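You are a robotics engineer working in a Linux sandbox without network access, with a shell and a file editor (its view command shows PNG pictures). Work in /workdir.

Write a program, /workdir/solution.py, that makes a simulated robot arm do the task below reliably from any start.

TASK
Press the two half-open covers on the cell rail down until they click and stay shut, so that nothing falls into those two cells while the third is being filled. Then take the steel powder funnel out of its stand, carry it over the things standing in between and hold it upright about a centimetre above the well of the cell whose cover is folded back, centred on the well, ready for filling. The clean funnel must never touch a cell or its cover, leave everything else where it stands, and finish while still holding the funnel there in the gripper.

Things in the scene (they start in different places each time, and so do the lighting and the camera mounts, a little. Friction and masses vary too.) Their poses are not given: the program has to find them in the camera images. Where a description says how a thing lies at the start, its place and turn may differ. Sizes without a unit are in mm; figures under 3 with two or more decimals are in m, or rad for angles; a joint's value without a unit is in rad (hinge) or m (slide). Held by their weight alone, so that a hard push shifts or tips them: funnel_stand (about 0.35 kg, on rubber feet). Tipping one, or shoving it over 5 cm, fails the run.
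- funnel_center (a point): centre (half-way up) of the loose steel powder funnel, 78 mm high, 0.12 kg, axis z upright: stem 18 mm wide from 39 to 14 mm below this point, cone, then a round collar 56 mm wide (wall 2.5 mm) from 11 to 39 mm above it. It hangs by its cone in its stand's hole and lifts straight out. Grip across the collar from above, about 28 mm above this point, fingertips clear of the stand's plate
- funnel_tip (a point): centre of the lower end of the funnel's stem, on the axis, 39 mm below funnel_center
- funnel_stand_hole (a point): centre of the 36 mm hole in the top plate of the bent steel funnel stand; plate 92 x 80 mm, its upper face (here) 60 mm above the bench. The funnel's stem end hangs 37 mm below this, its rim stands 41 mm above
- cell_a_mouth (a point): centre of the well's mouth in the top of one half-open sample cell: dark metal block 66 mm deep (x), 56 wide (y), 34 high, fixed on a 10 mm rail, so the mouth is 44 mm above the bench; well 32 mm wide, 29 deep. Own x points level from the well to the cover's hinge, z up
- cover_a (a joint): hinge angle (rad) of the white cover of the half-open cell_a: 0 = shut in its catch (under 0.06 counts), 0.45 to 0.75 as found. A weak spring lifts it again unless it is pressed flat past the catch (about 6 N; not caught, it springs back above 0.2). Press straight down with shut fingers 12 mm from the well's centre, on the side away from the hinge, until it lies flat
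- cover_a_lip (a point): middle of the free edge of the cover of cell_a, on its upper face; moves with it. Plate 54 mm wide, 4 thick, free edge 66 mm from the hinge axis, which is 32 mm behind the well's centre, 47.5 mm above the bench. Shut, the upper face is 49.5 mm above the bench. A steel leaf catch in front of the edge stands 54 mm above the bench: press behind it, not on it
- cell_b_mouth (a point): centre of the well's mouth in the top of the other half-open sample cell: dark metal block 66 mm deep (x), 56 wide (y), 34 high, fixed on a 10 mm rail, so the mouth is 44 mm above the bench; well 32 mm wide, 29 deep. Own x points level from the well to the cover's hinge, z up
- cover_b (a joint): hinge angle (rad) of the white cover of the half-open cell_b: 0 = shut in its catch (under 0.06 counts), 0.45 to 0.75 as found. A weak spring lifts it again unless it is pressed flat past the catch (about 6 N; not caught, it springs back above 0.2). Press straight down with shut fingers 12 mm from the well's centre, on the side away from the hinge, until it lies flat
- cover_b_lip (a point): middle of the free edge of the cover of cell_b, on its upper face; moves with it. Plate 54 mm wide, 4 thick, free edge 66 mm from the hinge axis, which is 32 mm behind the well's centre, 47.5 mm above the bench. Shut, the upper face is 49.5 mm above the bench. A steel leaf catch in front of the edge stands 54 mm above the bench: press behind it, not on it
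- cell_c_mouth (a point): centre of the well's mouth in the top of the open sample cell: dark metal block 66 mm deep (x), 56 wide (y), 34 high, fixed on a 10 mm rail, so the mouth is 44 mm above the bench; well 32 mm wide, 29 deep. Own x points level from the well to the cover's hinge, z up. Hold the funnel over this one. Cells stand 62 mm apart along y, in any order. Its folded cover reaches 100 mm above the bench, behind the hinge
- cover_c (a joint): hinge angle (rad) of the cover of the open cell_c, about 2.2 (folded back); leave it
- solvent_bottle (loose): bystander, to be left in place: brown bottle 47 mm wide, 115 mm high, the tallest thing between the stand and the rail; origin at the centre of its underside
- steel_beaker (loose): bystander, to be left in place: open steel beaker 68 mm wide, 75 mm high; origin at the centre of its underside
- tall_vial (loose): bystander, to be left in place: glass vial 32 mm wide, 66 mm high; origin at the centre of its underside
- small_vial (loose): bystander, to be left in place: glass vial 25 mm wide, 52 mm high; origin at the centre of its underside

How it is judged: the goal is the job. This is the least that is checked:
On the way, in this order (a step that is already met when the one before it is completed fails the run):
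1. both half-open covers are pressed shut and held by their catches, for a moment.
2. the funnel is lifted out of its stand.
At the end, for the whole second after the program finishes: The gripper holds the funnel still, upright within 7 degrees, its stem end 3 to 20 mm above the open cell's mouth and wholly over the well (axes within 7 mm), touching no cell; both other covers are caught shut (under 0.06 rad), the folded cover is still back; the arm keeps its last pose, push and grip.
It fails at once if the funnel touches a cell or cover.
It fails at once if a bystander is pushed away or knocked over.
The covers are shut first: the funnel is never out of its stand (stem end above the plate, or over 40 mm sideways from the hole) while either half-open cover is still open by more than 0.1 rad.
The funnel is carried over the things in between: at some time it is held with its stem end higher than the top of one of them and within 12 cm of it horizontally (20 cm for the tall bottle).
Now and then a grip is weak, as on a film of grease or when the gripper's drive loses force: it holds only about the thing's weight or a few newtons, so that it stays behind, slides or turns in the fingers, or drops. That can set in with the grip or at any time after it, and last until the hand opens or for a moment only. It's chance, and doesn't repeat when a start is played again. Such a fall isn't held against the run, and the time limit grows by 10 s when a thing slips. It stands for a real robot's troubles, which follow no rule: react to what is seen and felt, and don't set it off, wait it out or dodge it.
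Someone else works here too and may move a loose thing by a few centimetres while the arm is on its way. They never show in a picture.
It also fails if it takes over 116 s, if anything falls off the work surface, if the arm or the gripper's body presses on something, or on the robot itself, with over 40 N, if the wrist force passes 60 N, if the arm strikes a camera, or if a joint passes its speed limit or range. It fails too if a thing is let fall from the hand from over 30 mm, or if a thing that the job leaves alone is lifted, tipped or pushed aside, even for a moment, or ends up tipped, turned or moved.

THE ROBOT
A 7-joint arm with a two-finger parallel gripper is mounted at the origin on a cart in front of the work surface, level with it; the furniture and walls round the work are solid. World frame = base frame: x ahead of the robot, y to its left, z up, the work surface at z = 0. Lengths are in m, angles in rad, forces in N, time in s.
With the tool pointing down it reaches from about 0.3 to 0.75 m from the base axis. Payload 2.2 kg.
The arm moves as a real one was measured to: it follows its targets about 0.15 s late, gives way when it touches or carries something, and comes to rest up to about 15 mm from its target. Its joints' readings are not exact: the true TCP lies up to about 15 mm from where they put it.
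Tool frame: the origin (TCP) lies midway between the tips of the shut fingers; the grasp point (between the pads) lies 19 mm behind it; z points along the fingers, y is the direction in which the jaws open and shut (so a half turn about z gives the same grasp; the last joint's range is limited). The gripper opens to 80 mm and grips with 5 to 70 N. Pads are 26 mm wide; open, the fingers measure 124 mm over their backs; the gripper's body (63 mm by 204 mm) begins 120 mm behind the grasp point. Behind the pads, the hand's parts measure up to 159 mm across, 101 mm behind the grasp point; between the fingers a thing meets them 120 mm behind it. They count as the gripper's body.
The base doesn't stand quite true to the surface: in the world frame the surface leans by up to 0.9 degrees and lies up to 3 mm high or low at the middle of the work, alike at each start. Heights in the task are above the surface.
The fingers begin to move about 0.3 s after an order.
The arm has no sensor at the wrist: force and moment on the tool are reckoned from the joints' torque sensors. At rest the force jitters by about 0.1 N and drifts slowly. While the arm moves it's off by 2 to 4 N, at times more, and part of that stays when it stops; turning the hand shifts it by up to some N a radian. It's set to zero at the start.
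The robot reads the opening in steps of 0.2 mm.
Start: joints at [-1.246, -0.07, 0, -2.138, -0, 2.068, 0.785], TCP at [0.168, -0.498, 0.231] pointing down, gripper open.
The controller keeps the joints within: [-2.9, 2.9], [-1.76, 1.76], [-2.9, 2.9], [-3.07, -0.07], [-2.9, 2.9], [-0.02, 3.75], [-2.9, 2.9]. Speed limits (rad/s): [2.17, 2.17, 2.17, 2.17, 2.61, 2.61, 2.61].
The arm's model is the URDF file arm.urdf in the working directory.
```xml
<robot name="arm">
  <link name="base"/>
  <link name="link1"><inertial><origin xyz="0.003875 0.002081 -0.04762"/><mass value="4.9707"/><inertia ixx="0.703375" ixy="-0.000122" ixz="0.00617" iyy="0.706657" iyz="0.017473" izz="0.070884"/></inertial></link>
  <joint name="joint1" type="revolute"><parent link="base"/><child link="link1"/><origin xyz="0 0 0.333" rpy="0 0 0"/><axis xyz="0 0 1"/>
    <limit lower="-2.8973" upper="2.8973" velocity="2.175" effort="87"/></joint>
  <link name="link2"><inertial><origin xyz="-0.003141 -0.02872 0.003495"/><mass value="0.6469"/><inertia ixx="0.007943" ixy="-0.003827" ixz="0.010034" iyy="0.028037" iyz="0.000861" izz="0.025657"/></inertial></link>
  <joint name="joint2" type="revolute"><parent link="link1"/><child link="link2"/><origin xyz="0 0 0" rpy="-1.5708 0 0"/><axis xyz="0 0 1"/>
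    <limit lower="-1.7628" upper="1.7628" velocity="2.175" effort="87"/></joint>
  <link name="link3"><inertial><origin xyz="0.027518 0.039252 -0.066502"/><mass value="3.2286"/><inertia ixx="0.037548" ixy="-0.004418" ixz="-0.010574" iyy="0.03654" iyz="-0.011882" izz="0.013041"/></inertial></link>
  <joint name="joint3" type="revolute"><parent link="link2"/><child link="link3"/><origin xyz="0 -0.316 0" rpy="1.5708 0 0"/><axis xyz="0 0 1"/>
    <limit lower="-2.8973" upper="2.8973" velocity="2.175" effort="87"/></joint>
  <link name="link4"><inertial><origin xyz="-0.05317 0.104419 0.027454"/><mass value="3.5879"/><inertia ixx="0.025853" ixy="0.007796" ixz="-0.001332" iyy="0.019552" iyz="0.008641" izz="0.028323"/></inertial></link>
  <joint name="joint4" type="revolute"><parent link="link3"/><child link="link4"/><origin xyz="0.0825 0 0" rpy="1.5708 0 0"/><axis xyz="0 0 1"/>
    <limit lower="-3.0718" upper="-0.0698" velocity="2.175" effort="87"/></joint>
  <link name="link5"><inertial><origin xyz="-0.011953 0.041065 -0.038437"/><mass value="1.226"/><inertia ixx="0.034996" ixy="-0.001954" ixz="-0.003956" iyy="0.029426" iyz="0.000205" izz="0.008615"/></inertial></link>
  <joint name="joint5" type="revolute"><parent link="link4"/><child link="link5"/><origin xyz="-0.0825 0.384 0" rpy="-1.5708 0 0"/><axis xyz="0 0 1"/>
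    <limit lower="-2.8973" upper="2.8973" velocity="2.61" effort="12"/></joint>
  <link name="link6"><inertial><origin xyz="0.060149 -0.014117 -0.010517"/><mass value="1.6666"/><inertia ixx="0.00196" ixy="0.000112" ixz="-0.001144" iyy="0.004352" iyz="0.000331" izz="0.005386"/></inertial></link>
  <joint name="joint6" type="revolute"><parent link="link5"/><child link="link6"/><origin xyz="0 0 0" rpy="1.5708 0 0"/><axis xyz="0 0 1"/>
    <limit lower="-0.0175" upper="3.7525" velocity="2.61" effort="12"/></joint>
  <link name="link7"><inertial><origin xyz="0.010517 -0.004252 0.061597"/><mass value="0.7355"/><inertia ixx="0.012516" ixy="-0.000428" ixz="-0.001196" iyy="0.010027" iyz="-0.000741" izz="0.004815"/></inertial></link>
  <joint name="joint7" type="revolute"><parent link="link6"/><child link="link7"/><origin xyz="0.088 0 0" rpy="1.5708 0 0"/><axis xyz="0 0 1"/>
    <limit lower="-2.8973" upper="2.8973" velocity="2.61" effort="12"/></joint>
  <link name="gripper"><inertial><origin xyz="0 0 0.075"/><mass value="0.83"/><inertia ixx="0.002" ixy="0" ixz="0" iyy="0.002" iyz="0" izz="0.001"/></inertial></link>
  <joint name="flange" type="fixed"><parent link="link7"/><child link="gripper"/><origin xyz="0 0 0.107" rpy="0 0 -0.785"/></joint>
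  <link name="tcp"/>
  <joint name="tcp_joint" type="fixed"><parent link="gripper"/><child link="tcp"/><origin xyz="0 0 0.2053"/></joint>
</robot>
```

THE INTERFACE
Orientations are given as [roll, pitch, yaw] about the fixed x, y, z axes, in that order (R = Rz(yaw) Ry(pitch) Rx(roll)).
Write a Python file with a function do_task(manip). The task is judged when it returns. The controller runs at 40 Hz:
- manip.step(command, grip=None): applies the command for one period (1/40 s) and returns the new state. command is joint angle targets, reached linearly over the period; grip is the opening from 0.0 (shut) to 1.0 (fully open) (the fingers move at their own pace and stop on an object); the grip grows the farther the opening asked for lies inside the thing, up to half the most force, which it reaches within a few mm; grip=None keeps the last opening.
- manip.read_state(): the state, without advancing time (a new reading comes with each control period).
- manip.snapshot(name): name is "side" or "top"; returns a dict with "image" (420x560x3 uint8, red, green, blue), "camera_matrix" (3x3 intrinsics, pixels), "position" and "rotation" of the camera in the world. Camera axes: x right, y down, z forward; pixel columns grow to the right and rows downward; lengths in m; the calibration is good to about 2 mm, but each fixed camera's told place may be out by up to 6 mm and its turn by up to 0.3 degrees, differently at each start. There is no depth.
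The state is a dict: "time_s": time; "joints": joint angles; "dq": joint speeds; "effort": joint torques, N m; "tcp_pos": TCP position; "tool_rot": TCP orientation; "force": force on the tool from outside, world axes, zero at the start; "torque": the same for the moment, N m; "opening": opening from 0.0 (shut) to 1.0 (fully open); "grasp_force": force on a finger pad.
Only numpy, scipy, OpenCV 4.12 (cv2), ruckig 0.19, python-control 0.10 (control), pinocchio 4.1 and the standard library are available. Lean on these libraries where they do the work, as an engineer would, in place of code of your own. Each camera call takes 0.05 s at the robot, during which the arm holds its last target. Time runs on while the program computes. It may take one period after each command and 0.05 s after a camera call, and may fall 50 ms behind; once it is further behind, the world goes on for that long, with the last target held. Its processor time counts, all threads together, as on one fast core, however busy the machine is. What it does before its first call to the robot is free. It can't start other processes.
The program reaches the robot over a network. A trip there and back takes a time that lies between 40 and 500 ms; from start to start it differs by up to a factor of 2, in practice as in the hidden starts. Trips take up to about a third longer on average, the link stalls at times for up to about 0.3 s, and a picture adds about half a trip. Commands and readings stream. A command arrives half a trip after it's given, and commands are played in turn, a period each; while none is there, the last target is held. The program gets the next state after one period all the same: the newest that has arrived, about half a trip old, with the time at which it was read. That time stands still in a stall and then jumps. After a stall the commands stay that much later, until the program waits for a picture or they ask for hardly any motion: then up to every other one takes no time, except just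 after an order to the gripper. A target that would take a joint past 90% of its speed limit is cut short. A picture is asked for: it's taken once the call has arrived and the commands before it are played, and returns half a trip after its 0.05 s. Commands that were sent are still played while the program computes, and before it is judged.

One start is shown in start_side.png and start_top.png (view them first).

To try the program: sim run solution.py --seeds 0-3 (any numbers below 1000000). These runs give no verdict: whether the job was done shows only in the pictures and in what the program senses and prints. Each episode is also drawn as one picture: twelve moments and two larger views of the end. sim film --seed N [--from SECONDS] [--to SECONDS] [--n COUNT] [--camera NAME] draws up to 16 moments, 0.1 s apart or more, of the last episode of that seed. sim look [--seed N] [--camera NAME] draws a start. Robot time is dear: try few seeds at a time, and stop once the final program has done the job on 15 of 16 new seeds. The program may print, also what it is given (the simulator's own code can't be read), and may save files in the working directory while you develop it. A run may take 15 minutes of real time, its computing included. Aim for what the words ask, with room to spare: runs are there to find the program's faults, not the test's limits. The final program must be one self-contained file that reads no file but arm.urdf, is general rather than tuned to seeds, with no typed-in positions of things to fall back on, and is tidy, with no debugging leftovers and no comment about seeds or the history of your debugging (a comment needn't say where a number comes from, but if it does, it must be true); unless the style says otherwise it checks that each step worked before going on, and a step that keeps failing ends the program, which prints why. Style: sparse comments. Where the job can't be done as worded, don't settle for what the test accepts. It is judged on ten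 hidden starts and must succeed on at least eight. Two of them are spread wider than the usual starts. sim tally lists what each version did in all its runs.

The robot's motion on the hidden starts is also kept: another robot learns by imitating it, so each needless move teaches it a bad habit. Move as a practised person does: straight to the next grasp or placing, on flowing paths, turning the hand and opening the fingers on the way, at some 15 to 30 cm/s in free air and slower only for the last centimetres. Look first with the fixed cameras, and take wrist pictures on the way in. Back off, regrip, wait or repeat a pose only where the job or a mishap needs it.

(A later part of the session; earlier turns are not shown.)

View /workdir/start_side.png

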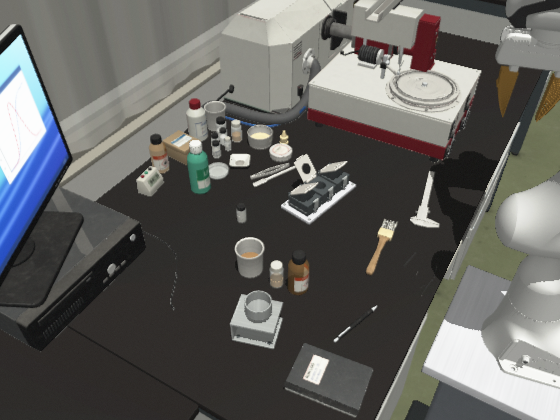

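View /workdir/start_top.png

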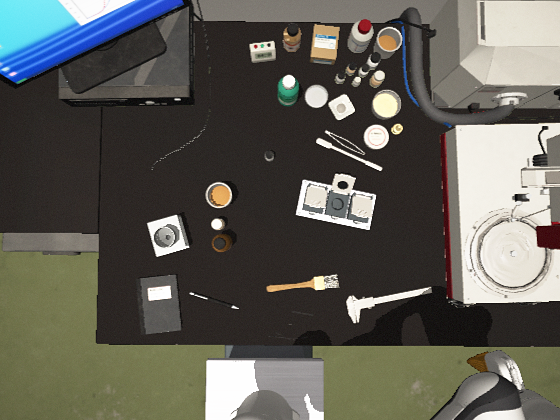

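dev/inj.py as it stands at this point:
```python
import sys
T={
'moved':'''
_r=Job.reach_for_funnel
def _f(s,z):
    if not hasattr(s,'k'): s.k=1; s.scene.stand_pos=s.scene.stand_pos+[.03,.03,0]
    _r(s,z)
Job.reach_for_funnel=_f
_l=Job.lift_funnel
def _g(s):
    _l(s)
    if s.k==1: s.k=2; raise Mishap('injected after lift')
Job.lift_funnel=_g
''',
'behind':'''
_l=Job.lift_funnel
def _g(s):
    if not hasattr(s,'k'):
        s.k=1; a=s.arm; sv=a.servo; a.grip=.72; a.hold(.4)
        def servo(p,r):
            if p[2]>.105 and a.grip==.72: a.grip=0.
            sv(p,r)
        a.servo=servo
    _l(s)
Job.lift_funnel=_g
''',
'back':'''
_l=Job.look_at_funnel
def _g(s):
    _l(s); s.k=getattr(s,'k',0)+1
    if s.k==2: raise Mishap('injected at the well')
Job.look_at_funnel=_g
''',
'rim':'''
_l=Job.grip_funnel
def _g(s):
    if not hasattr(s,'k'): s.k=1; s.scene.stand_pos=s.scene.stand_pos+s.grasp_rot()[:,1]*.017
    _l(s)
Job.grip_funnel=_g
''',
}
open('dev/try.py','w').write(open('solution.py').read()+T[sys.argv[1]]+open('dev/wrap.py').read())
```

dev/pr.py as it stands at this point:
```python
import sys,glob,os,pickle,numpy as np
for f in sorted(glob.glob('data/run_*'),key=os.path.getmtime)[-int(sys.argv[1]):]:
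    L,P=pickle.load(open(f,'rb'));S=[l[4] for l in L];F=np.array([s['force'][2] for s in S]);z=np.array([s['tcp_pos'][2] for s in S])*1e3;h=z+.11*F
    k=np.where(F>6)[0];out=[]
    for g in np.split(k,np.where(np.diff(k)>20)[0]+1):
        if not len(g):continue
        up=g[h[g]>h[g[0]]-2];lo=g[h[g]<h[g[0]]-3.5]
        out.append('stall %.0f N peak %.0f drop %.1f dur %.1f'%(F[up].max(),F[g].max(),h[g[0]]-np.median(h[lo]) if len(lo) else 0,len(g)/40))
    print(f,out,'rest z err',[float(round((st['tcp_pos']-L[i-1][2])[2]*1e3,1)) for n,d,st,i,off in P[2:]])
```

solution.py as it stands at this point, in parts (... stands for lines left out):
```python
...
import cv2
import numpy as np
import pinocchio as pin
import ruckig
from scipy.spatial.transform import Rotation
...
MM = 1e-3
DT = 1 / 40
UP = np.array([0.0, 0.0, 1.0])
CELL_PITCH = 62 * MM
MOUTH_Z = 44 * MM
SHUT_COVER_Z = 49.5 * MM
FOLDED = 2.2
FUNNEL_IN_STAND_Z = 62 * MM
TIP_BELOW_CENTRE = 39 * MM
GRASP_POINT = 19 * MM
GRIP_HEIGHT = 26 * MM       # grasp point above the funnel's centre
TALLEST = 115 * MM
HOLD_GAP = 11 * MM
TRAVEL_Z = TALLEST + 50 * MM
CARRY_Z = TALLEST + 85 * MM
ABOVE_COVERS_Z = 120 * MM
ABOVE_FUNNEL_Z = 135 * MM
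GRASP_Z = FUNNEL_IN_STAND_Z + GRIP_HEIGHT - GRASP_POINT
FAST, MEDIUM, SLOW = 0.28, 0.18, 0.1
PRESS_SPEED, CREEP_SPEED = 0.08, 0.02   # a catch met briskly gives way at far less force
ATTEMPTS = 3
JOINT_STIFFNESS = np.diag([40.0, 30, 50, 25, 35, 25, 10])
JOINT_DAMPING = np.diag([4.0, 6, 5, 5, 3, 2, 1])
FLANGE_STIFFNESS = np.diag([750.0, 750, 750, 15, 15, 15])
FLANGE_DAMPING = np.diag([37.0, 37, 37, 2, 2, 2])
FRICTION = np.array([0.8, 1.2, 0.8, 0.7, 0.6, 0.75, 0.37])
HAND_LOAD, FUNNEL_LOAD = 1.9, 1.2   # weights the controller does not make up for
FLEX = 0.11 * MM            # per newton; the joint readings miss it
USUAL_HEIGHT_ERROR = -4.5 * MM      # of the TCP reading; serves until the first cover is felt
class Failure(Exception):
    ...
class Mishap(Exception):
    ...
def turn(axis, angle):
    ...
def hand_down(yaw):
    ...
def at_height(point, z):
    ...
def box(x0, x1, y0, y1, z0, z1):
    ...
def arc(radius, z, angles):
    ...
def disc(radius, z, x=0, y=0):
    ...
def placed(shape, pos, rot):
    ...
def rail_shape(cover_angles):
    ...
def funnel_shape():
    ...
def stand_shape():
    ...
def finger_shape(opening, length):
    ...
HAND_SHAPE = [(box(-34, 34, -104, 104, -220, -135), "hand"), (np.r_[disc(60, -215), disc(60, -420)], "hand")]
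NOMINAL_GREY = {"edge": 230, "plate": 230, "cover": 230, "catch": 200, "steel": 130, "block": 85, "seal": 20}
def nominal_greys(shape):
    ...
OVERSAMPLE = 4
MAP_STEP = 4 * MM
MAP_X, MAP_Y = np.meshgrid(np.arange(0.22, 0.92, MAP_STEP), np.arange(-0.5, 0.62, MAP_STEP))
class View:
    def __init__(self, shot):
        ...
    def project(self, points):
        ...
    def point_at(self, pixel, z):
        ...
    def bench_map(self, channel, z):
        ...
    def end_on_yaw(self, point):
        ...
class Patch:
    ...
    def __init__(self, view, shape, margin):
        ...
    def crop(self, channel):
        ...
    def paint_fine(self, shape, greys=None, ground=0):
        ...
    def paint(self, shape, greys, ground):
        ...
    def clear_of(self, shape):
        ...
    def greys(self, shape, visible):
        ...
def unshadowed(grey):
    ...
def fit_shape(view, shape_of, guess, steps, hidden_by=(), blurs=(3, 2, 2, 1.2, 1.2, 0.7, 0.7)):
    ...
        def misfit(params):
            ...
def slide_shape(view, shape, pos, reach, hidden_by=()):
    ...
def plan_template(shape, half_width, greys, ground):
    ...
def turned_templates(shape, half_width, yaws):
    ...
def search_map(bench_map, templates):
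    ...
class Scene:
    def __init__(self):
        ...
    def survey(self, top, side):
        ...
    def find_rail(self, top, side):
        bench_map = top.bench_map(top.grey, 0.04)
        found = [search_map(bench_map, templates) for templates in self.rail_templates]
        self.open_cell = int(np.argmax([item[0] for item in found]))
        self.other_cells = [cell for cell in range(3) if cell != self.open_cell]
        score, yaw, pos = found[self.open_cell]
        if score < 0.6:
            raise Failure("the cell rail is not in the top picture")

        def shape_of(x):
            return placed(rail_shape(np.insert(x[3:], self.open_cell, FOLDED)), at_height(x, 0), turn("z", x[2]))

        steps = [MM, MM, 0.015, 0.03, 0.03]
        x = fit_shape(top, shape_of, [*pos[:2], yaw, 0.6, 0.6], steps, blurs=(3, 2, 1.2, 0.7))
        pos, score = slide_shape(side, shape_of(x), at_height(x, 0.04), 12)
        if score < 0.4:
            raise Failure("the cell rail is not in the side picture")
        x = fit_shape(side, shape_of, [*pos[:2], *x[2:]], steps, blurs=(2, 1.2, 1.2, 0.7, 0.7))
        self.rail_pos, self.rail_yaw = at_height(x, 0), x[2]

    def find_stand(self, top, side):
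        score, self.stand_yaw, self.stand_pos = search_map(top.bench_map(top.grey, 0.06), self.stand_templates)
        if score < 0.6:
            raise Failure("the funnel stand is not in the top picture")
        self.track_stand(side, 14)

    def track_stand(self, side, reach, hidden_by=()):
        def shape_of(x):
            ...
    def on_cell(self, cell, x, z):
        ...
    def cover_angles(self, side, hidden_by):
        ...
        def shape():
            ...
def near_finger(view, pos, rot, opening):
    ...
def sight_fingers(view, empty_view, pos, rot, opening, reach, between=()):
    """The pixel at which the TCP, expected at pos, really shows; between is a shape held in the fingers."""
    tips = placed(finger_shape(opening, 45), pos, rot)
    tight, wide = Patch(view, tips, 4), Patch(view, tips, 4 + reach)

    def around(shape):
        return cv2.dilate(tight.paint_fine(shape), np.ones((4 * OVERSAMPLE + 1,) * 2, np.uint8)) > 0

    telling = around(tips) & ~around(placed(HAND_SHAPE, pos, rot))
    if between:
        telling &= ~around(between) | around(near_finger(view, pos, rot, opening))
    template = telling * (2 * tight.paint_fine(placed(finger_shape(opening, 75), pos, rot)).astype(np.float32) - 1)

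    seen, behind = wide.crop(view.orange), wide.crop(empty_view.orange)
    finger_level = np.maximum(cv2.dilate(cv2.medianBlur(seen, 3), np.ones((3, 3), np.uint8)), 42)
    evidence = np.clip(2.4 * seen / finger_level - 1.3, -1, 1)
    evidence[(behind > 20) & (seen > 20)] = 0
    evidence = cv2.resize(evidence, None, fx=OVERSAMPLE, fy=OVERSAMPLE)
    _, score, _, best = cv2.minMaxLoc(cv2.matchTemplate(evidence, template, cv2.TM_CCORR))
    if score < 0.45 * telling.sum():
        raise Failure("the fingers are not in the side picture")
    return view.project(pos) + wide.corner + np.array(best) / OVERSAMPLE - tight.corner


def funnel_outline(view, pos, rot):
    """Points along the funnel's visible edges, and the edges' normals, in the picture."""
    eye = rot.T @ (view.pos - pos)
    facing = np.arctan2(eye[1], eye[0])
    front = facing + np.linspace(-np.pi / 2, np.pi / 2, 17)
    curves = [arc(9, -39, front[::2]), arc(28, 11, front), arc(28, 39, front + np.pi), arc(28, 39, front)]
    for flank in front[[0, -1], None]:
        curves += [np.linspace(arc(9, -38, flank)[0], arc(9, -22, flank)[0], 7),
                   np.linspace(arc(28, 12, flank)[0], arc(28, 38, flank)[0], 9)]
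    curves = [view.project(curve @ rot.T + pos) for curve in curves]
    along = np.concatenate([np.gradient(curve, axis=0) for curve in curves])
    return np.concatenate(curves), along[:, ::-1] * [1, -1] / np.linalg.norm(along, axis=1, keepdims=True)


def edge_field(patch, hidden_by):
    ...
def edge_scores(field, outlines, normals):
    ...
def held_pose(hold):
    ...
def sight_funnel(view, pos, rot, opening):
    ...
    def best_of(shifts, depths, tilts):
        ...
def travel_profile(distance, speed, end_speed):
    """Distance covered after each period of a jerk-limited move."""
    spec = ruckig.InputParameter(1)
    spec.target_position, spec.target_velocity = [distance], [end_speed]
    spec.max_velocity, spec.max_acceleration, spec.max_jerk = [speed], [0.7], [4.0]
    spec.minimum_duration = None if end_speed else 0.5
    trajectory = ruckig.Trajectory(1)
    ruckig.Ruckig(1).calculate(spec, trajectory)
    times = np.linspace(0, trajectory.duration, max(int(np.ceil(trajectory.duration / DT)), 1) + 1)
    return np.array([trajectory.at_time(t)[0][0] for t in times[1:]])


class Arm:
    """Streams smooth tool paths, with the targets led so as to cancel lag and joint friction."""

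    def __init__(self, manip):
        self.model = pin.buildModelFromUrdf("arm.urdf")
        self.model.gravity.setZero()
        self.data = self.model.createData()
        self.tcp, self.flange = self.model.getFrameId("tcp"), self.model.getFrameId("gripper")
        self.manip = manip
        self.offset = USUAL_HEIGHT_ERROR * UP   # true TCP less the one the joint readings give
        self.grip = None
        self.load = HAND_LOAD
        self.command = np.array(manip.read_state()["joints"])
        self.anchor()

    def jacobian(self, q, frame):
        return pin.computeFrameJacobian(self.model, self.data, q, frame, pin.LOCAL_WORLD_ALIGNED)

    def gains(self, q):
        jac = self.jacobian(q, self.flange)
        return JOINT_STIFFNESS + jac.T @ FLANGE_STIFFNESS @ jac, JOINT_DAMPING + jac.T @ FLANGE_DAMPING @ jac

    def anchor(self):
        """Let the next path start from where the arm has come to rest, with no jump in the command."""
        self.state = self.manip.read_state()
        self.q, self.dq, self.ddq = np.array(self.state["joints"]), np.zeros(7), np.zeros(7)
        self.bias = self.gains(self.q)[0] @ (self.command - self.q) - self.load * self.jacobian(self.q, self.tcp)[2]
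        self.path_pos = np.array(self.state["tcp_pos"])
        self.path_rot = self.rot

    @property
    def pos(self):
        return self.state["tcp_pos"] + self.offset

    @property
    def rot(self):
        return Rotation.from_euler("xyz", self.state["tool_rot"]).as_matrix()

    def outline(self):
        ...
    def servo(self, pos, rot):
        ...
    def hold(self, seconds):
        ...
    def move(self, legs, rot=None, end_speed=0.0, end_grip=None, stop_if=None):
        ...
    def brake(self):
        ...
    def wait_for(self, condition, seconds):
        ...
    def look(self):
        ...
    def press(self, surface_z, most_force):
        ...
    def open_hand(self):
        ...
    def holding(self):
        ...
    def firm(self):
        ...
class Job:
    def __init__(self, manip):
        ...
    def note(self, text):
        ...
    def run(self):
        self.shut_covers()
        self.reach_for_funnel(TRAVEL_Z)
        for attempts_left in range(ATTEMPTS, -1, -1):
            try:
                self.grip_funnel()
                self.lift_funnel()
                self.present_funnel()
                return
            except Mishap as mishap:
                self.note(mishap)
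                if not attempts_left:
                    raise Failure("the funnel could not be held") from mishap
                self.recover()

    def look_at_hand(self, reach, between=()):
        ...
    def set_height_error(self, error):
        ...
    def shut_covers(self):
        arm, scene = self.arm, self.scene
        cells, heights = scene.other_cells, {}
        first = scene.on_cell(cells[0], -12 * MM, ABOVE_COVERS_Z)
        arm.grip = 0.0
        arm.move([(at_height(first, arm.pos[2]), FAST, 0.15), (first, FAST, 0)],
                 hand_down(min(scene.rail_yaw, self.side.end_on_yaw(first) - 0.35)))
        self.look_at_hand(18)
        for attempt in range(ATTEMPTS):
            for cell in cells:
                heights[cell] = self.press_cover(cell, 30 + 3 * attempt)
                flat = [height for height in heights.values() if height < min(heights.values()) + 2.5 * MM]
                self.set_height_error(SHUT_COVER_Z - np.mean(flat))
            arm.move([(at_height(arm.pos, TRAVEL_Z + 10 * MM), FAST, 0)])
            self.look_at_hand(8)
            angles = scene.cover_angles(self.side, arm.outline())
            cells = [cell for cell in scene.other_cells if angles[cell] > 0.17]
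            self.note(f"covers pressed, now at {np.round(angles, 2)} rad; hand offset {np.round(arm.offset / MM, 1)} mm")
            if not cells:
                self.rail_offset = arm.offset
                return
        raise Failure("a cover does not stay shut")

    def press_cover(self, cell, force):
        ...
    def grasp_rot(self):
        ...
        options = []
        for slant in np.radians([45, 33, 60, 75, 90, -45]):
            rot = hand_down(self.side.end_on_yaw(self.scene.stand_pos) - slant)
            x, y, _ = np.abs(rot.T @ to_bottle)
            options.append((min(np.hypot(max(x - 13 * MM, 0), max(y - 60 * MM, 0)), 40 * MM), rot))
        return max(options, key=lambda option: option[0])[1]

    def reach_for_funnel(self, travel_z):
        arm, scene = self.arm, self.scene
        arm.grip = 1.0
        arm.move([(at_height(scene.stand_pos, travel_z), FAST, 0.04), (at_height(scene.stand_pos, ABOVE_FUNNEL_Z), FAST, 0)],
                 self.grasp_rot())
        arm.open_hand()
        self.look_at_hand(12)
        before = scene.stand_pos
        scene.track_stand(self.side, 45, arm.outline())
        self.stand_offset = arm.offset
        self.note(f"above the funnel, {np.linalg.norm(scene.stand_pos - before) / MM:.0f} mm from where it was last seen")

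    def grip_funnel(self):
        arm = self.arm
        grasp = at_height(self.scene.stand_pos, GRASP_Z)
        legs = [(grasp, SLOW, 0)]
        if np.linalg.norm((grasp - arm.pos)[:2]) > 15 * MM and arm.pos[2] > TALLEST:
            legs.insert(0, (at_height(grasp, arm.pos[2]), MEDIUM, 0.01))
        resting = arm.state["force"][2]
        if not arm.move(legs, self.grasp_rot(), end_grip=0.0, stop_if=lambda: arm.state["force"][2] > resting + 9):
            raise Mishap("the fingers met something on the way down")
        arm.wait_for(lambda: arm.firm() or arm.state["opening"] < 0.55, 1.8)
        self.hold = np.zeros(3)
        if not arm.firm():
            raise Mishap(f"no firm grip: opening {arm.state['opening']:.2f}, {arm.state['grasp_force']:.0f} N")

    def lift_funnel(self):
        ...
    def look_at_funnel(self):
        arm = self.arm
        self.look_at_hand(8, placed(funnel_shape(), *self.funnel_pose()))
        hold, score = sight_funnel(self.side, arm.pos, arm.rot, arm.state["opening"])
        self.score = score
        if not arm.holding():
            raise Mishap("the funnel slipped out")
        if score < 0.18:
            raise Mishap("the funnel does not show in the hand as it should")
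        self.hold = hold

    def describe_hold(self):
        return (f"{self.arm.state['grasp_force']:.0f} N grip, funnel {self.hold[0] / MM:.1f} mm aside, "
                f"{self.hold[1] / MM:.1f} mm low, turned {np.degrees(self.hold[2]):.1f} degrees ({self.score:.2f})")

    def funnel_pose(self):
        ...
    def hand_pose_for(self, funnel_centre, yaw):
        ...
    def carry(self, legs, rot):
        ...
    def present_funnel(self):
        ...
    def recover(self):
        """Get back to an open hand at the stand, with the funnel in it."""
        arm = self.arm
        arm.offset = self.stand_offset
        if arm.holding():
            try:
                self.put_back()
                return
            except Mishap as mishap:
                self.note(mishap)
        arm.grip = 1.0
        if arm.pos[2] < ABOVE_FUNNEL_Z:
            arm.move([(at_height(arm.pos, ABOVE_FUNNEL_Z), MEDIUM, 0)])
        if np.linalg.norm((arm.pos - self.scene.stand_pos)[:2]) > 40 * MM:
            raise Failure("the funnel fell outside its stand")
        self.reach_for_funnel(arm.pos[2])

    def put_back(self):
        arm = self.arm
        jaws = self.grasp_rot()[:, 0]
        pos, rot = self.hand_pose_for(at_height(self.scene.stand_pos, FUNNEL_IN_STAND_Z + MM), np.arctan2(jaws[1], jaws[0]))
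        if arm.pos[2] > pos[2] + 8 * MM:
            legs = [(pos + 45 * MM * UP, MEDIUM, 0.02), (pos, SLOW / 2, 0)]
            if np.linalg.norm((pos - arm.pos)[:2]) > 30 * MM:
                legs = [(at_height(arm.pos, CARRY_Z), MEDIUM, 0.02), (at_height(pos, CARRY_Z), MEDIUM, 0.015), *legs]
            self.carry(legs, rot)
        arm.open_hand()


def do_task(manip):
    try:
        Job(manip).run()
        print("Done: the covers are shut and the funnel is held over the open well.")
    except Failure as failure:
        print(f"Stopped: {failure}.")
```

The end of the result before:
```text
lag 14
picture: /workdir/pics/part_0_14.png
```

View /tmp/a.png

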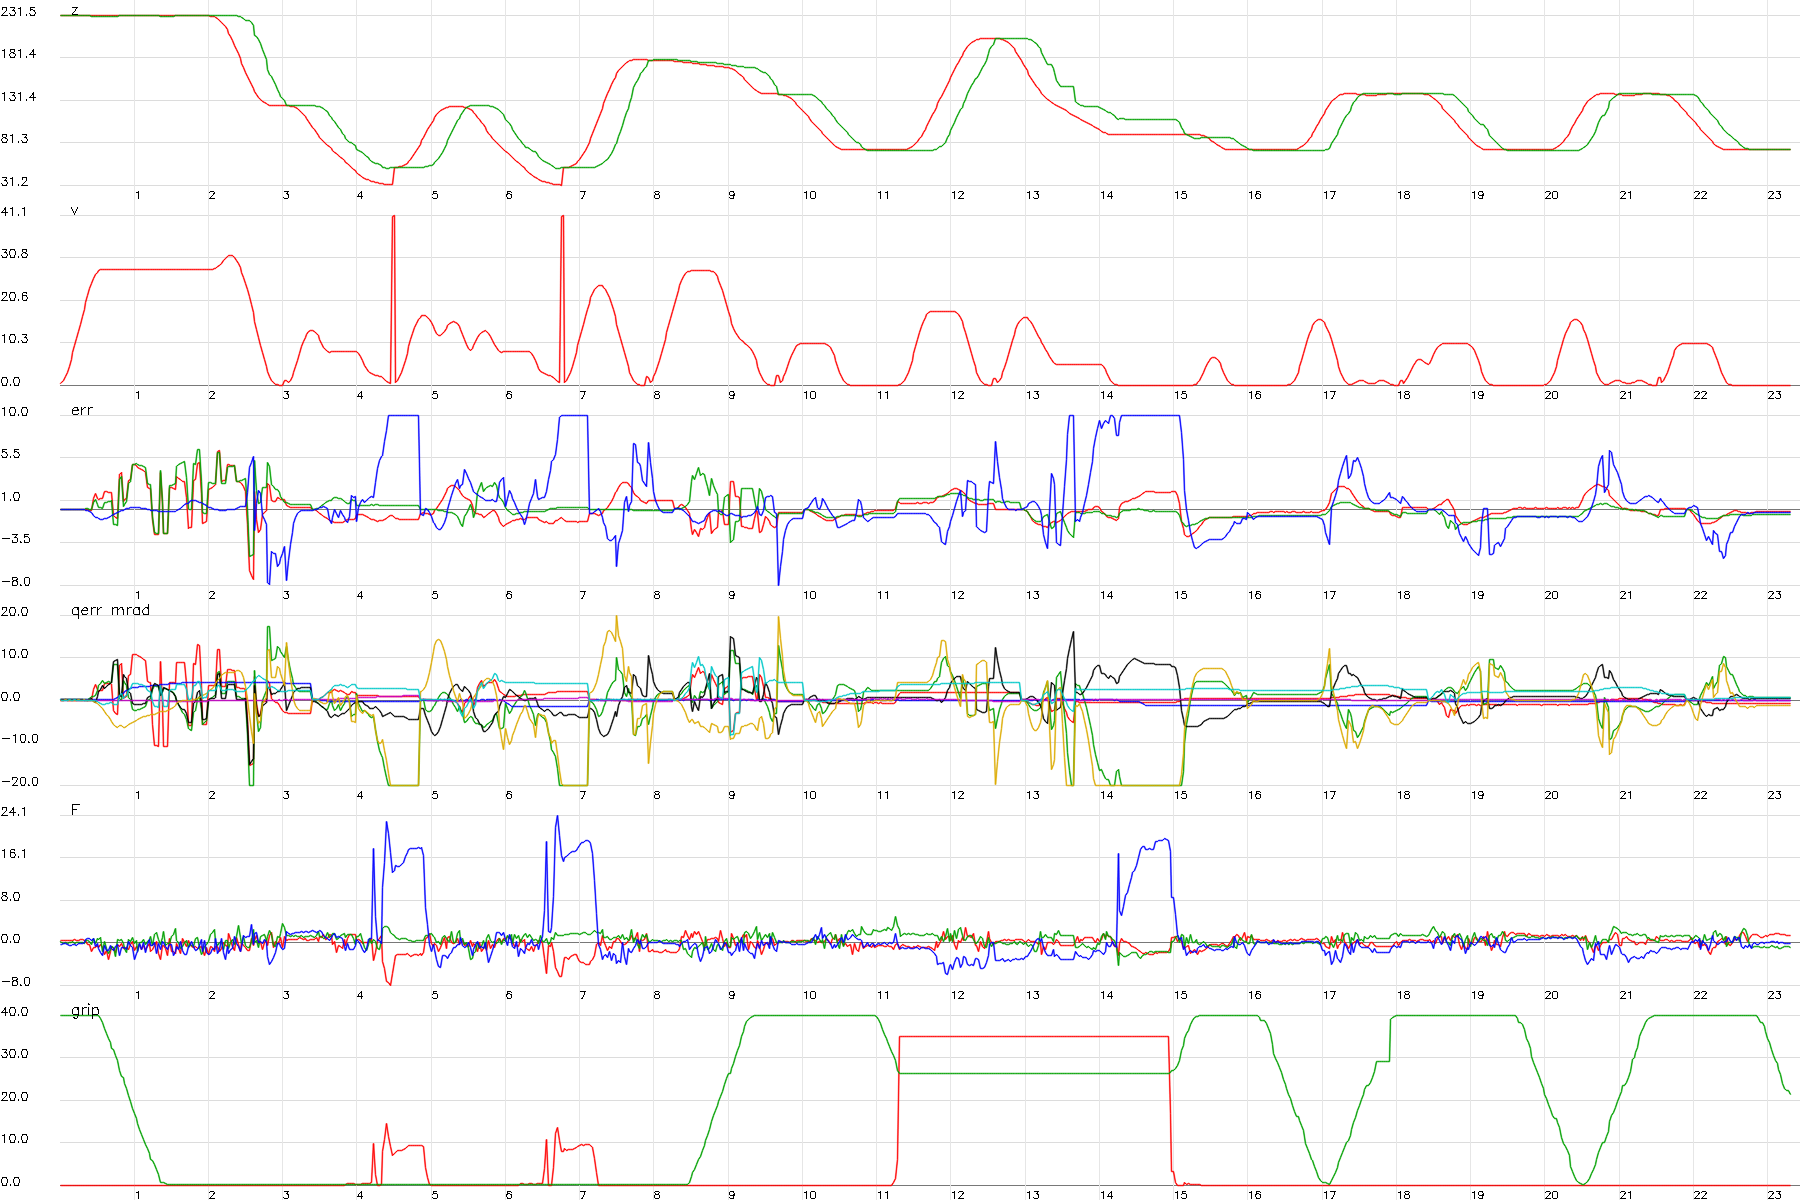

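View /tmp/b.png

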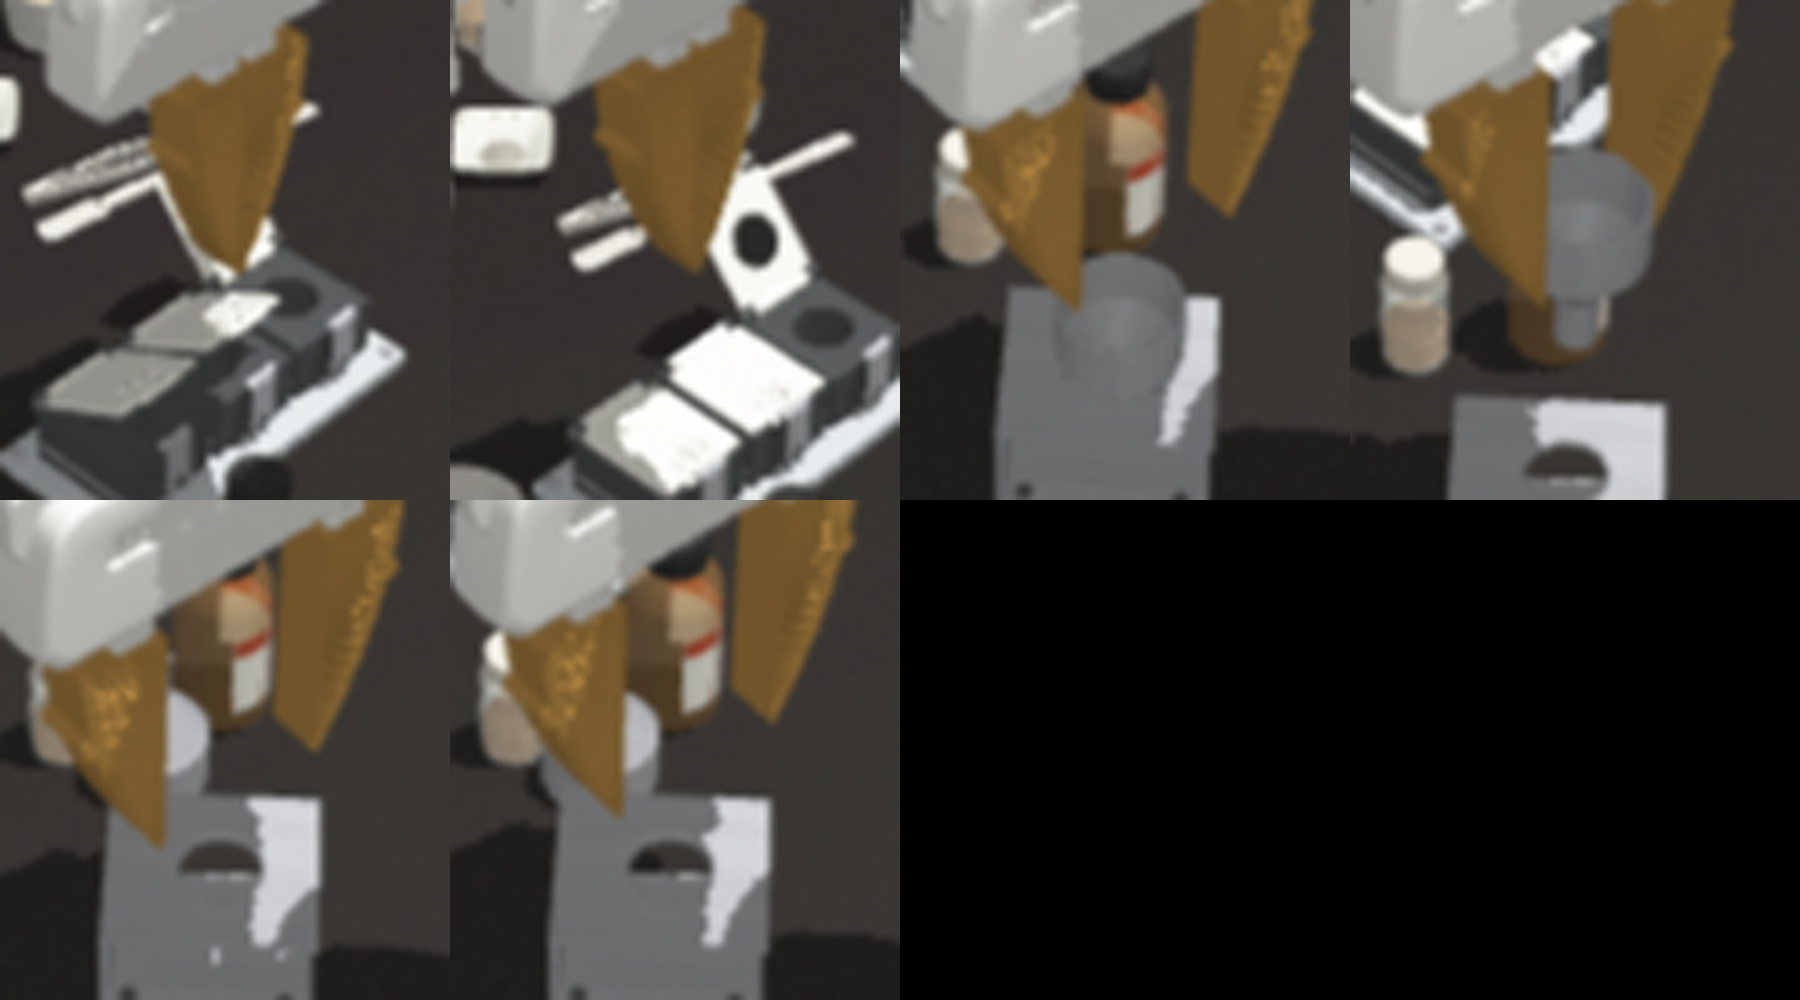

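```bash
cd /workdir; python3 - <<'E'
s=open('solution.py').read()
def rep(a,b):
    global s
    assert s.count(a)==1,a
    s=s.replace(a,b)
def between(a,b,new):
    global s
    i=s.index(a);j=s.index(b,i) if b else len(s);s=s[:i]+new+s[j:]
rep("tips = placed(finger_shape(opening, 45), pos, rot)","tips = placed(finger_shape(opening, 60), pos, rot)")
between("    evidence[(behind > 20)","def funnel_outline",'''    evidence[(behind > 20) & (seen > 20)] = 0   # orange anyway, finger or not
    evidence = cv2.resize(evidence, None, fx=OVERSAMPLE, fy=OVERSAMPLE)
    weight = cv2.matchTemplate(np.abs(evidence), np.abs(template), cv2.TM_CCORR)
    agreement = cv2.matchTemplate(evidence, template, cv2.TM_CCORR) / np.maximum(weight, 0.4 * telling.sum())
    shifts = np.dstack(np.indices(agreement.shape)[::-1]) / OVERSAMPLE + wide.corner - tight.corner
    best = np.unravel_index(np.argmax(agreement - 0.08 * (shifts ** 2).sum(2) / reach ** 2), agreement.shape)
    if agreement[best] < 0.6:
        raise Failure("the fingers are not in the side picture")
    global DBG; DBG=agreement[best]
    return view.project(pos) + shifts[best]


''')
rep("self.look_at_hand(8, placed(funnel_shape()","self.look_at_hand(4, placed(funnel_shape()")
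rep("            self.look_at_hand(8)\n","            self.look_at_hand(6)\n")
rep("self.look_at_hand(12)","self.look_at_hand(10)")
rep('''        arm.grip = 1.0
        if arm.pos[2] < ABOVE_FUNNEL_Z:
''','''        arm.open_hand()
        if arm.pos[2] < ABOVE_FUNNEL_Z:
''')
between("    def put_back","def do_task",'''    def put_back(self):
        arm = self.arm
        across_pads = self.grasp_rot()[:, 0]
        seat = at_height(self.scene.stand_pos, FUNNEL_IN_STAND_Z + MM)
        for _ in range(ATTEMPTS):
            pos, rot = self.hand_pose_for(seat, np.arctan2(across_pads[1], across_pads[0]))
            if arm.pos[2] > pos[2] + 8 * MM:
                legs = [(pos + 50 * MM * UP, MEDIUM, 0.02), (pos, SLOW / 2, 0)]
                if np.linalg.norm((pos - arm.pos)[:2]) > 30 * MM:
                    legs = [(at_height(arm.pos, CARRY_Z), MEDIUM, 0.02), (at_height(pos, CARRY_Z), MEDIUM, 0.015), *legs]
                self.carry(legs, rot)
            # A stem that has missed the hole stops the hand 37 mm short.
            if arm.wait_for(lambda: arm.pos[2] < pos[2] + 12 * MM, 0.8):
                arm.open_hand()
                arm.anchor()
                return
            arm.anchor()
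            self.carry([(at_height(arm.pos, CARRY_Z), MEDIUM, 0)], rot)
            self.look_at_funnel()
            self.scene.track_stand(self.side, 20, arm.outline() + placed(funnel_shape(), *self.funnel_pose()))
            seat = at_height(self.scene.stand_pos, seat[2])
        raise Failure("the funnel does not go back into its stand")


''')
open('solution.py','w').write(s)
E
cat > dev/fun2.py <<'E'
import sys,glob,os,time;sys.path[:0]=['.','dev']
from solution import *;import solution
import pickle
np.set_printoptions(precision=1,suppress=True,linewidth=200)
rng=np.random.default_rng(0)
for f in sorted(glob.glob('data/run_*'),key=os.path.getmtime)[-int(sys.argv[1]):]:
    L,P=pickle.load(open(f,'rb'));e=View(P[1][1]);out=[];prev=np.zeros(3)
    for k,(n,d,st,i,off) in enumerate(P[2:9]):
        v=View(d);R=Rotation.from_euler('xyz',st['tool_rot']).as_matrix();op=st['opening'];held=.6<op<.75;pos=st['tcp_pos']+off
        c,t=held_pose(np.zeros(3));reach=4 if held else 18 if k==0 else 10 if op>.9 else 6
        def S(pos): return v.point_at(sight_fingers(v,e,pos,R,op,reach,placed(funnel_shape(),pos+R@c,R@t) if held else ()),pos[2])
        p=S(pos);a=solution.DBG
        sp=max(np.linalg.norm(S(p+np.r_[rng.uniform(-1,1,2)*reach*.0011,0])-p) for _ in range(6))
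        msg='%s a%.2f s%.1f'%((p-st['tcp_pos'])[:2]*1e3,a,sp*1e3)
        if held: h,sc=sight_funnel(v,p,R,op);msg+=' h%s %.2f'%(h[:2]*1e3,sc)
        out.append(msg)
    print(f[9:13],' | '.join(out))
E
python3 dev/fun2.py 12
```

```text
2008 [-3.1  6.2] a0.99 s0.6 | [-3.5  6.8] a1.00 s0.6 | [-7.7  7.4] a0.97 s1.2 | [-6.9  7.9] a0.98 s0.6 h[0. 2.] 0.51 | [-2.1  6.6] a0.97 s0.7 h[-0.6  2. ] 0.47 | [-2.6  6.3] a0.97 s0.7 h[-0.6  2. ] 0.48
0359 [-1.8  5.9] a0.99 s0.7 | [-4.1  7.7] a0.99 s0.7 | [-6.2  5.7] a0.94 s0.7 | [-5.2  6.2] a0.96 s1.1 h[-3.4 -2. ] 0.43 | [-2.6  7.5] a0.96 s0.9 h[-4.6 -2.6] 0.49 | [-3.1  7.2] a0.95 s1.4 h[-3.4 -0.6] 0.47
9580 [-4.   3.6] a1.00 s0.5 | [-5.5  1.5] a0.99 s0.7 | [-7.4  4.7] a0.96 s0.7 | [-6.5  5.1] a0.98 s1.3 h[0.6 2. ] 0.51 | [-5.3  2.5] a0.97 s0.9 h[0.  1.4] 0.43 | [-5.3  2.5] a0.96 s1.2 h[0.  1.4] 0.49
2095 [-4.1 12.1] a1.00 s0.8 | [-5.5 13.6] a1.00 s1.0 | [-9.7  3.3] a0.97 s1.2 | [-10.    5.3] a0.98 s0.6 h[-3.4 -0.6] 0.51 | [-5.8 10.1] a0.98 s0.6 h[-2.  0.] 0.39 | [-6.   8.9] a0.97 s1.1 h[-1.4  2. ] 0.46
9336 [-6.2 20.5] a1.00 s0.6 | [-7.7 22.2] a0.99 s0.7 | [-10.7  16.4] a0.97 s0.6 | [-10.3  17.5] a0.98 s1.0 h[-1.2  0.2] 0.36 | [-5.6 23.4] a0.98 s0.9 h[-0.6  2. ] 0.49 | [-5.6 23.4] a0.98 s0.7 h[-1.4  2. ] 0.48
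0846 [-6.4 17.6] a1.00 s0.7 | [-8.8 18.3] a1.00 s0.7 | [-9.  12.3] a0.97 s0.6 | [-8.  13.6] a0.98 s1.1 h[-4.  -3.4] 0.45 | [-8.3 18.6] a0.97 s0.8 h[-5.2 -2.6] 0.41 | [-8.3 18.6] a0.98 s0.8 h[-4.  -0.6] 0.46
9631 [9.6 4.6] a1.00 s1.1 | [8.8 4.5] a0.99 s1.3 | [1.5 3.3] a0.97 s0.7 | [2.  4.4] a0.98 s0.7 h[-1.4  0. ] 0.58 | [7.2 3.5] a0.98 s0.7 h[0.  0.6] 0.41 | [7.2 3.5] a0.98 s1.0 h[-1.4  1.2] 0.50
9455 [-3.6 -6.6] a0.99 s0.6 | [-5.  -3.3] a1.00 s0.8 | [-8.5 -7.4] a0.95 s0.6 | [-8.3 -5.9] a0.97 s0.7 h[-2.6 -3.2] 0.53 | [-3.6 -4.9] a0.96 s1.0 h[-1.4 -1.4] 0.53 | [-3.6 -4.9] a0.97 s1.1 h[-1.4 -0.8] 0.53
0043 [-2.2  9.7] a1.00 s0.6 | [-5.1 11.1] a1.00 s0.7 | [-8.3  8.6] a0.98 s0.7 | [-7.5  9.1] a0.98 s0.5 h[-3.4 -1.4] 0.51 | [-7.5  9.1] a0.98 s0.7 h[-2.   0.6] 0.38 | [-4.  11.8] a0.97 s0.9 h[-2.  -0.6] 0.40 | [-3.6 11. ] a0.97 s1.0 h[-2.   0.6] 0.44
1927 [-7.7  2.8] a0.99 s0.6 | [-8.3  2.5] a0.99 s0.8 | [-11.2   0.9] a0.95 s0.6 | [-11.6   3.3] a0.99 s0.9 | [-11.2   0.9] a0.95 s0.6 | [-10.3   2.1] a0.97 s0.9 h[-1.4 -2. ] 0.51 | [-7.6  3.9] a0.97 s0.8 h[-1.4 -1.4] 0.58
9514 [-0.5  6.2] a1.00 s0.8 | [-2.7  9. ] a1.00 s0.6 | [-4.8  4. ] a0.98 s0.5 | [-4.6  5.6] a0.96 s1.2 h[-4.  -3.4] 0.46 | [-4.9  4.4] a0.94 s1.0 | [-4.9  4.3] a0.95 s0.6
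9889 [-8.5 11.6] a0.99 s0.7 | [-10.8  12.3] a0.99 s0.5 | [-13.4   8.2] a0.96 s0.7 | [-13.4   8.2] a0.96 s1.0 | [-13.3   9.7] a0.98 s0.5 h[-2.6  1.4] 0.52 | [-10.2  12.6] a0.98 s0.7 h[-2.6  0.8] 0.47 | [-10.2  12.6] a0.97 s0.5 h[-1.4  3.2] 0.48
```

```bash
cd /workdir; python3 - <<'E'
s=open('solution.py').read()
def rep(a,b):
    global s
    assert s.count(a)==1,a
    s=s.replace(a,b)
def between(a,b,new):
    global s
    i=s.index(a);j=s.index(b,i) if b else len(s);s=s[:i]+new+s[j:]
rep("    global DBG; DBG=agreement[best]\n","")
rep("        self.score = score\n","")
rep(" degrees ({self.score:.2f})"," degrees")
rep("at_height(x, 0.04), 12)","at_height(x, 0.04), 14)")
rep("self.track_stand(side, 14)","self.track_stand(side, 18)")
rep('''    @property
    def rot(self):''','''    @property
    def aim(self):
        """Where the path has got to; pos trails it by the network's delay."""
        return self.path_pos + self.offset

    @property
    def rot(self):''')
rep("self.reach_for_funnel(TRAVEL_Z)","self.reach_for_funnel()")
between("    def reach_for_funnel","        arm.open_hand()\n        self.look_at_hand(10)",'''    def reach_for_funnel(self):
        arm, scene = self.arm, self.scene
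        legs = [(at_height(scene.stand_pos, ABOVE_FUNNEL_Z), FAST, 0)]
        if np.linalg.norm((scene.stand_pos - arm.aim)[:2]) > 40 * MM:
            legs.insert(0, (at_height(scene.stand_pos, TRAVEL_Z), FAST, 0.04))
        arm.grip = 1.0
        arm.move(legs, self.grasp_rot())
''')
rep('''        arm.wait_for(lambda: arm.firm() or arm.state["opening"] < 0.55, 1.8)
        self.hold = np.zeros(3)
        if not arm.firm():
''','''        arm.wait_for(lambda: arm.state["opening"] < 0.72, 2)
        self.hold = np.zeros(3)
        if not arm.wait_for(arm.firm, 0.6):
''')
rep('''        if arm.pos[2] < ABOVE_FUNNEL_Z:
            arm.move([(at_height(arm.pos, ABOVE_FUNNEL_Z), MEDIUM, 0)])
        if np.linalg.norm((arm.pos - self.scene.stand_pos)[:2]) > 40 * MM:
            raise Failure("the funnel fell outside its stand")
        self.reach_for_funnel(arm.pos[2])
''','''        if np.linalg.norm((arm.aim - self.scene.stand_pos)[:2]) > 40 * MM:
            raise Failure("the funnel fell on the way, and there is no picking it up from the bench")
        self.reach_for_funnel()
''')
rep('''            if arm.pos[2] > pos[2] + 8 * MM:''','''            if arm.aim[2] > pos[2] + 8 * MM:''')
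rep('''                if np.linalg.norm((pos - arm.pos)[:2]) > 30 * MM:
                    legs = [(at_height(arm.pos, CARRY_Z)''','''                if np.linalg.norm((pos - arm.aim)[:2]) > 30 * MM:
                    legs = [(at_height(arm.aim, CARRY_Z)''')
rep('''        seat = at_height(self.scene.stand_pos, FUNNEL_IN_STAND_Z + MM)
        for _ in range(ATTEMPTS):
''','''        for _ in range(ATTEMPTS):
            seat = at_height(self.scene.stand_pos, FUNNEL_IN_STAND_Z + MM)
''')
rep("            seat = at_height(self.scene.stand_pos, seat[2])\n","")
rep('''            if arm.wait_for(lambda: arm.pos[2] < pos[2] + 12 * MM, 0.8):
                arm.open_hand()''','''            if arm.wait_for(lambda: arm.pos[2] < pos[2] + 8 * MM, 0.8):
                arm.open_hand()''')
rep("            # A stem that has missed the hole stops the hand 37 mm short.\n","            # A stem that has missed the hole stops the hand short.\n")
rep('''placed(funnel_shape(), *self.funnel_pose()))
        raise''','''placed(funnel_shape(), *self.funnel_pose()))
        raise''')
open('solution.py','w').write(s)
E
cat > dev/marg.py <<'E'
import sys,glob,os,time;sys.path[:0]=['.','dev']
from solution import *;import solution
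import pickle
np.set_printoptions(precision=2,suppress=True,linewidth=200)
o1,o2=solution.slide_shape,solution.search_map;log=[]
def a(*x): r=o1(*x);log.append('%.2f'%r[1]);return r
def b(*x): r=o2(*x);log.append('m%.2f'%r[0]);return r
solution.slide_shape,solution.search_map=a,b
sc=Scene();seen=set();rng=np.random.default_rng(1)
for f in sorted(glob.glob('data/run_*'),key=os.path.getmtime)[::-1]:
    if f[9:13] in seen:continue
    L,P=pickle.load(open(f,'rb'));log.clear()
    H=[p for p in P[2:] if p[2]['opening']>.9]
    if not H:continue
    seen.add(f[9:13]);sc.survey(View(P[0][1]),View(P[1][1]));n,d,st,i,off=H[0];p0,y0=sc.stand_pos,sc.stand_yaw;v=View(d);E=[]
    out=placed(finger_shape(1,120)+HAND_SHAPE,st['tcp_pos']+off,Rotation.from_euler('xyz',st['tool_rot']).as_matrix())
    for k in range(5):
        an=rng.uniform(0,7);sc.stand_pos=p0+np.r_[np.cos(an),np.sin(an),0]*.045*(k>0);sc.stand_yaw=y0+rng.uniform(-.3,.3)*(k>0);sc.track_stand(v,45,out);E.append(np.linalg.norm(sc.stand_pos-p0)*1e3)
    print(f[9:13],' '.join(log),np.array(E),'bottle %.0f'%(np.linalg.norm(sc.bottle-p0)*1e3))
E
python3 dev/marg.py
sed -i "s/def _f(s,z)/def _f(s)/; s/_r(s,z)/_r(s)/" dev/inj.py
python3 - <<'E'
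s=open('/workdir/dev/inj.py').read()
s=s.replace("'rim':","""'miss':'''
_l=Job.lift_funnel
def _g(s):
    _l(s)
    if not hasattr(s,'k'): s.k=1; s.scene.stand_pos=s.scene.stand_pos+[.018,0,0]; raise Mishap('injected, with a wrong stand place')
Job.lift_funnel=_g
''',
'rim':""")
open('/workdir/dev/inj.py','w').write(s)
E
python3 dev/inj.py back; sim run dev/try.py --seeds 14; python3 dev/inj.py miss; sim run dev/try.py --seeds 16
```

```text
9889 m0.71 m0.87 m0.68 0.69 m0.85 0.94 m0.89 0.90 0.76 0.86 0.87 0.72 [1.19 1.18 1.23 1.18 1.21] bottle 294
9514 m0.89 m0.65 m0.66 0.67 m0.91 0.93 m0.89 0.88 0.75 0.84 0.85 0.80 [0.68 0.73 0.65 0.64 0.67] bottle 125
1927 m0.91 m0.71 m0.69 0.87 m0.91 0.97 m0.91 0.91 0.75 0.84 0.85 0.76 [0.34 0.34 0.33 0.33 0.41] bottle 218
0043 m0.73 m0.89 m0.72 0.77 m0.88 0.93 m0.86 0.94 0.86 0.82 0.94 0.80 [0.75 0.68 0.79 0.73 0.73] bottle 201
9455 m0.89 m0.71 m0.74 0.83 m0.90 0.95 m0.96 0.89 0.83 0.87 0.75 0.76 [1.42 1.46 1.48 1.45 1.46] bottle 211
9631 m0.69 m0.61 m0.81 0.83 m0.91 0.97 m0.91 0.94 0.84 0.76 0.83 0.92 [0.26 0.23 0.34 0.25 0.24] bottle 187
0846 m0.69 m0.88 m0.68 0.69 m0.94 0.93 m0.90 0.90 0.86 0.85 0.86 0.80 [0.66 0.75 0.75 0.7  0.68] bottle 101
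9336 m0.90 m0.72 m0.70 0.70 m0.89 0.89 m0.90 0.87 0.86 0.77 0.65 0.70 [0.44 0.46 0.46 0.45 0.45] bottle 137
2095 m0.73 m0.73 m0.92 0.85 m0.90 0.94 m0.92 0.86 0.75 0.68 0.73 0.80 [1.59 1.33 1.58 1.54 1.59] bottle 248
9580 m0.66 m0.88 m0.66 0.75 m0.91 0.91 m0.82 0.83 0.71 0.80 0.81 0.76 [1.   1.12 1.03 1.01 1.05] bottle 130
0359 m0.70 m0.89 m0.70 0.74 m0.95 0.95 m0.96 0.92 0.89 0.88 0.84 0.85 [0.54 0.65 0.56 0.6  0.61] bottle 109
2008 m0.89 m0.69 m0.71 0.82 m0.93 0.86 m0.89 0.79 0.71 0.68 0.75 0.78 [1.33 1.6  1.31 1.41 1.33] bottle 204
2067 m0.76 m0.95 m0.72 0.84 m0.96 0.92 m0.94 0.88 0.85 0.84 0.81 0.81 [0.96 0.97 1.02 0.96 0.91] bottle 136
0549 m0.66 m0.67 m0.85 0.78 m0.88 0.97 m0.88 0.91 0.84 0.85 0.80 0.91 [0.44 0.45 0.49 0.45 0.54] bottle 152
1909 m0.67 m0.84 m0.66 0.79 m0.91 0.97 m0.95 0.90 0.74 0.81 0.80 0.76 [0.74 0.73 0.86 0.78 0.83] bottle 249
1881 m0.62 m0.61 m0.82 0.87 m0.86 0.93 m0.84 0.89 0.78 0.82 0.82 0.79 [0.89 0.89 0.89 0.89 0.9 ] bottle 306
seed 14: ran (38.25 s, 0.51 s of it while the program computed)
  peaks (forces smoothed over 0.04 s; joint_speed as a share of its limit): {'wrist_N': 21.01, 'joint_speed': 0.3}
  printed:
      9.6 s  covers pressed, now at [2.2 0.  0. ] rad; hand offset [-2.8  9.  -3.8] mm
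     11.8 s  above the funnel, 1 mm from where it was last seen
     15.1 s  lifted: 35 N grip, funnel -2.6 mm aside, -1.2 mm low, turned 0.0 degrees
     18.1 s  injected at the well
     26.7 s  lifted: 19 N grip, funnel -2.0 mm aside, -0.6 mm low, turned -0.9 degrees
     26.7 s  the grip is giving way
     32.4 s  lifted: 35 N grip, funnel -1.4 mm aside, 1.2 mm low, turned -0.9 degrees
     35.3 s  stem end off by [ 1.4 -1.4 27.7] mm, leaning 1.9 degrees; 35 N grip, funnel -2.6 mm aside, -1.2 mm low, turned 0.9 degrees
     36.7 s  stem end off by [-1.5 -0.5  0.7] mm, leaning 0.9 degrees; 35 N grip, funnel -2.0 mm aside, -1.4 mm low, turned 0.0 degrees
    Done: the covers are shut and the funnel is held over the open well.
    /workdir/data/run_9514_15552.pkl
seed 14 drawn, picture: /workdir/pics/film_40_14.png
1 run
seed 16: ran (32.37 s, 0.64 s of it while the program computed)
  peaks (forces smoothed over 0.04 s; joint_speed as a share of its limit): {'wrist_N': 29.77, 'joint_speed': 0.41}
  printed:
      9.5 s  covers pressed, now at [2.2 0.  0. ] rad; hand offset [-1.5 -1.  -4.6] mm
     11.8 s  above the funnel, 1 mm from where it was last seen
     15.1 s  lifted: 35 N grip, funnel -0.6 mm aside, 0.8 mm low, turned 0.0 degrees
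     15.1 s  injected, with a wrong stand place
     24.7 s  lifted: 35 N grip, funnel 0.0 mm aside, 2.6 mm low, turned 0.9 degrees
     27.7 s  stem end off by [ 2.5  0.1 24.8] mm, leaning 1.0 degrees; 35 N grip, funnel 0.2 mm aside, 2.2 mm low, turned 1.7 degrees
     28.9 s  stem end off by [-3.7 -0.   2. ] mm, leaning 1.7 degrees; 35 N grip, funnel -1.2 mm aside, 0.2 mm low, turned 0.0 degrees
     29.9 s  stem end off by [ 2.9 -2.  -3.1] mm, leaning 0.9 degrees; 35 N grip, funnel 0.6 mm aside, 2.6 mm low, turned 0.9 degrees
     30.9 s  stem end off by [ 0.2 -1.7 -0.1] mm, leaning 0.7 degrees; 35 N grip, funnel 0.0 mm aside, 2.6 mm low, turned 0.0 degrees
    Done: the covers are shut and the funnel is held over the open well.
    /workdir/data/run_9328_15627.pkl
seed 16 drawn, picture: /workdir/pics/film_41_16.png
1 run
```

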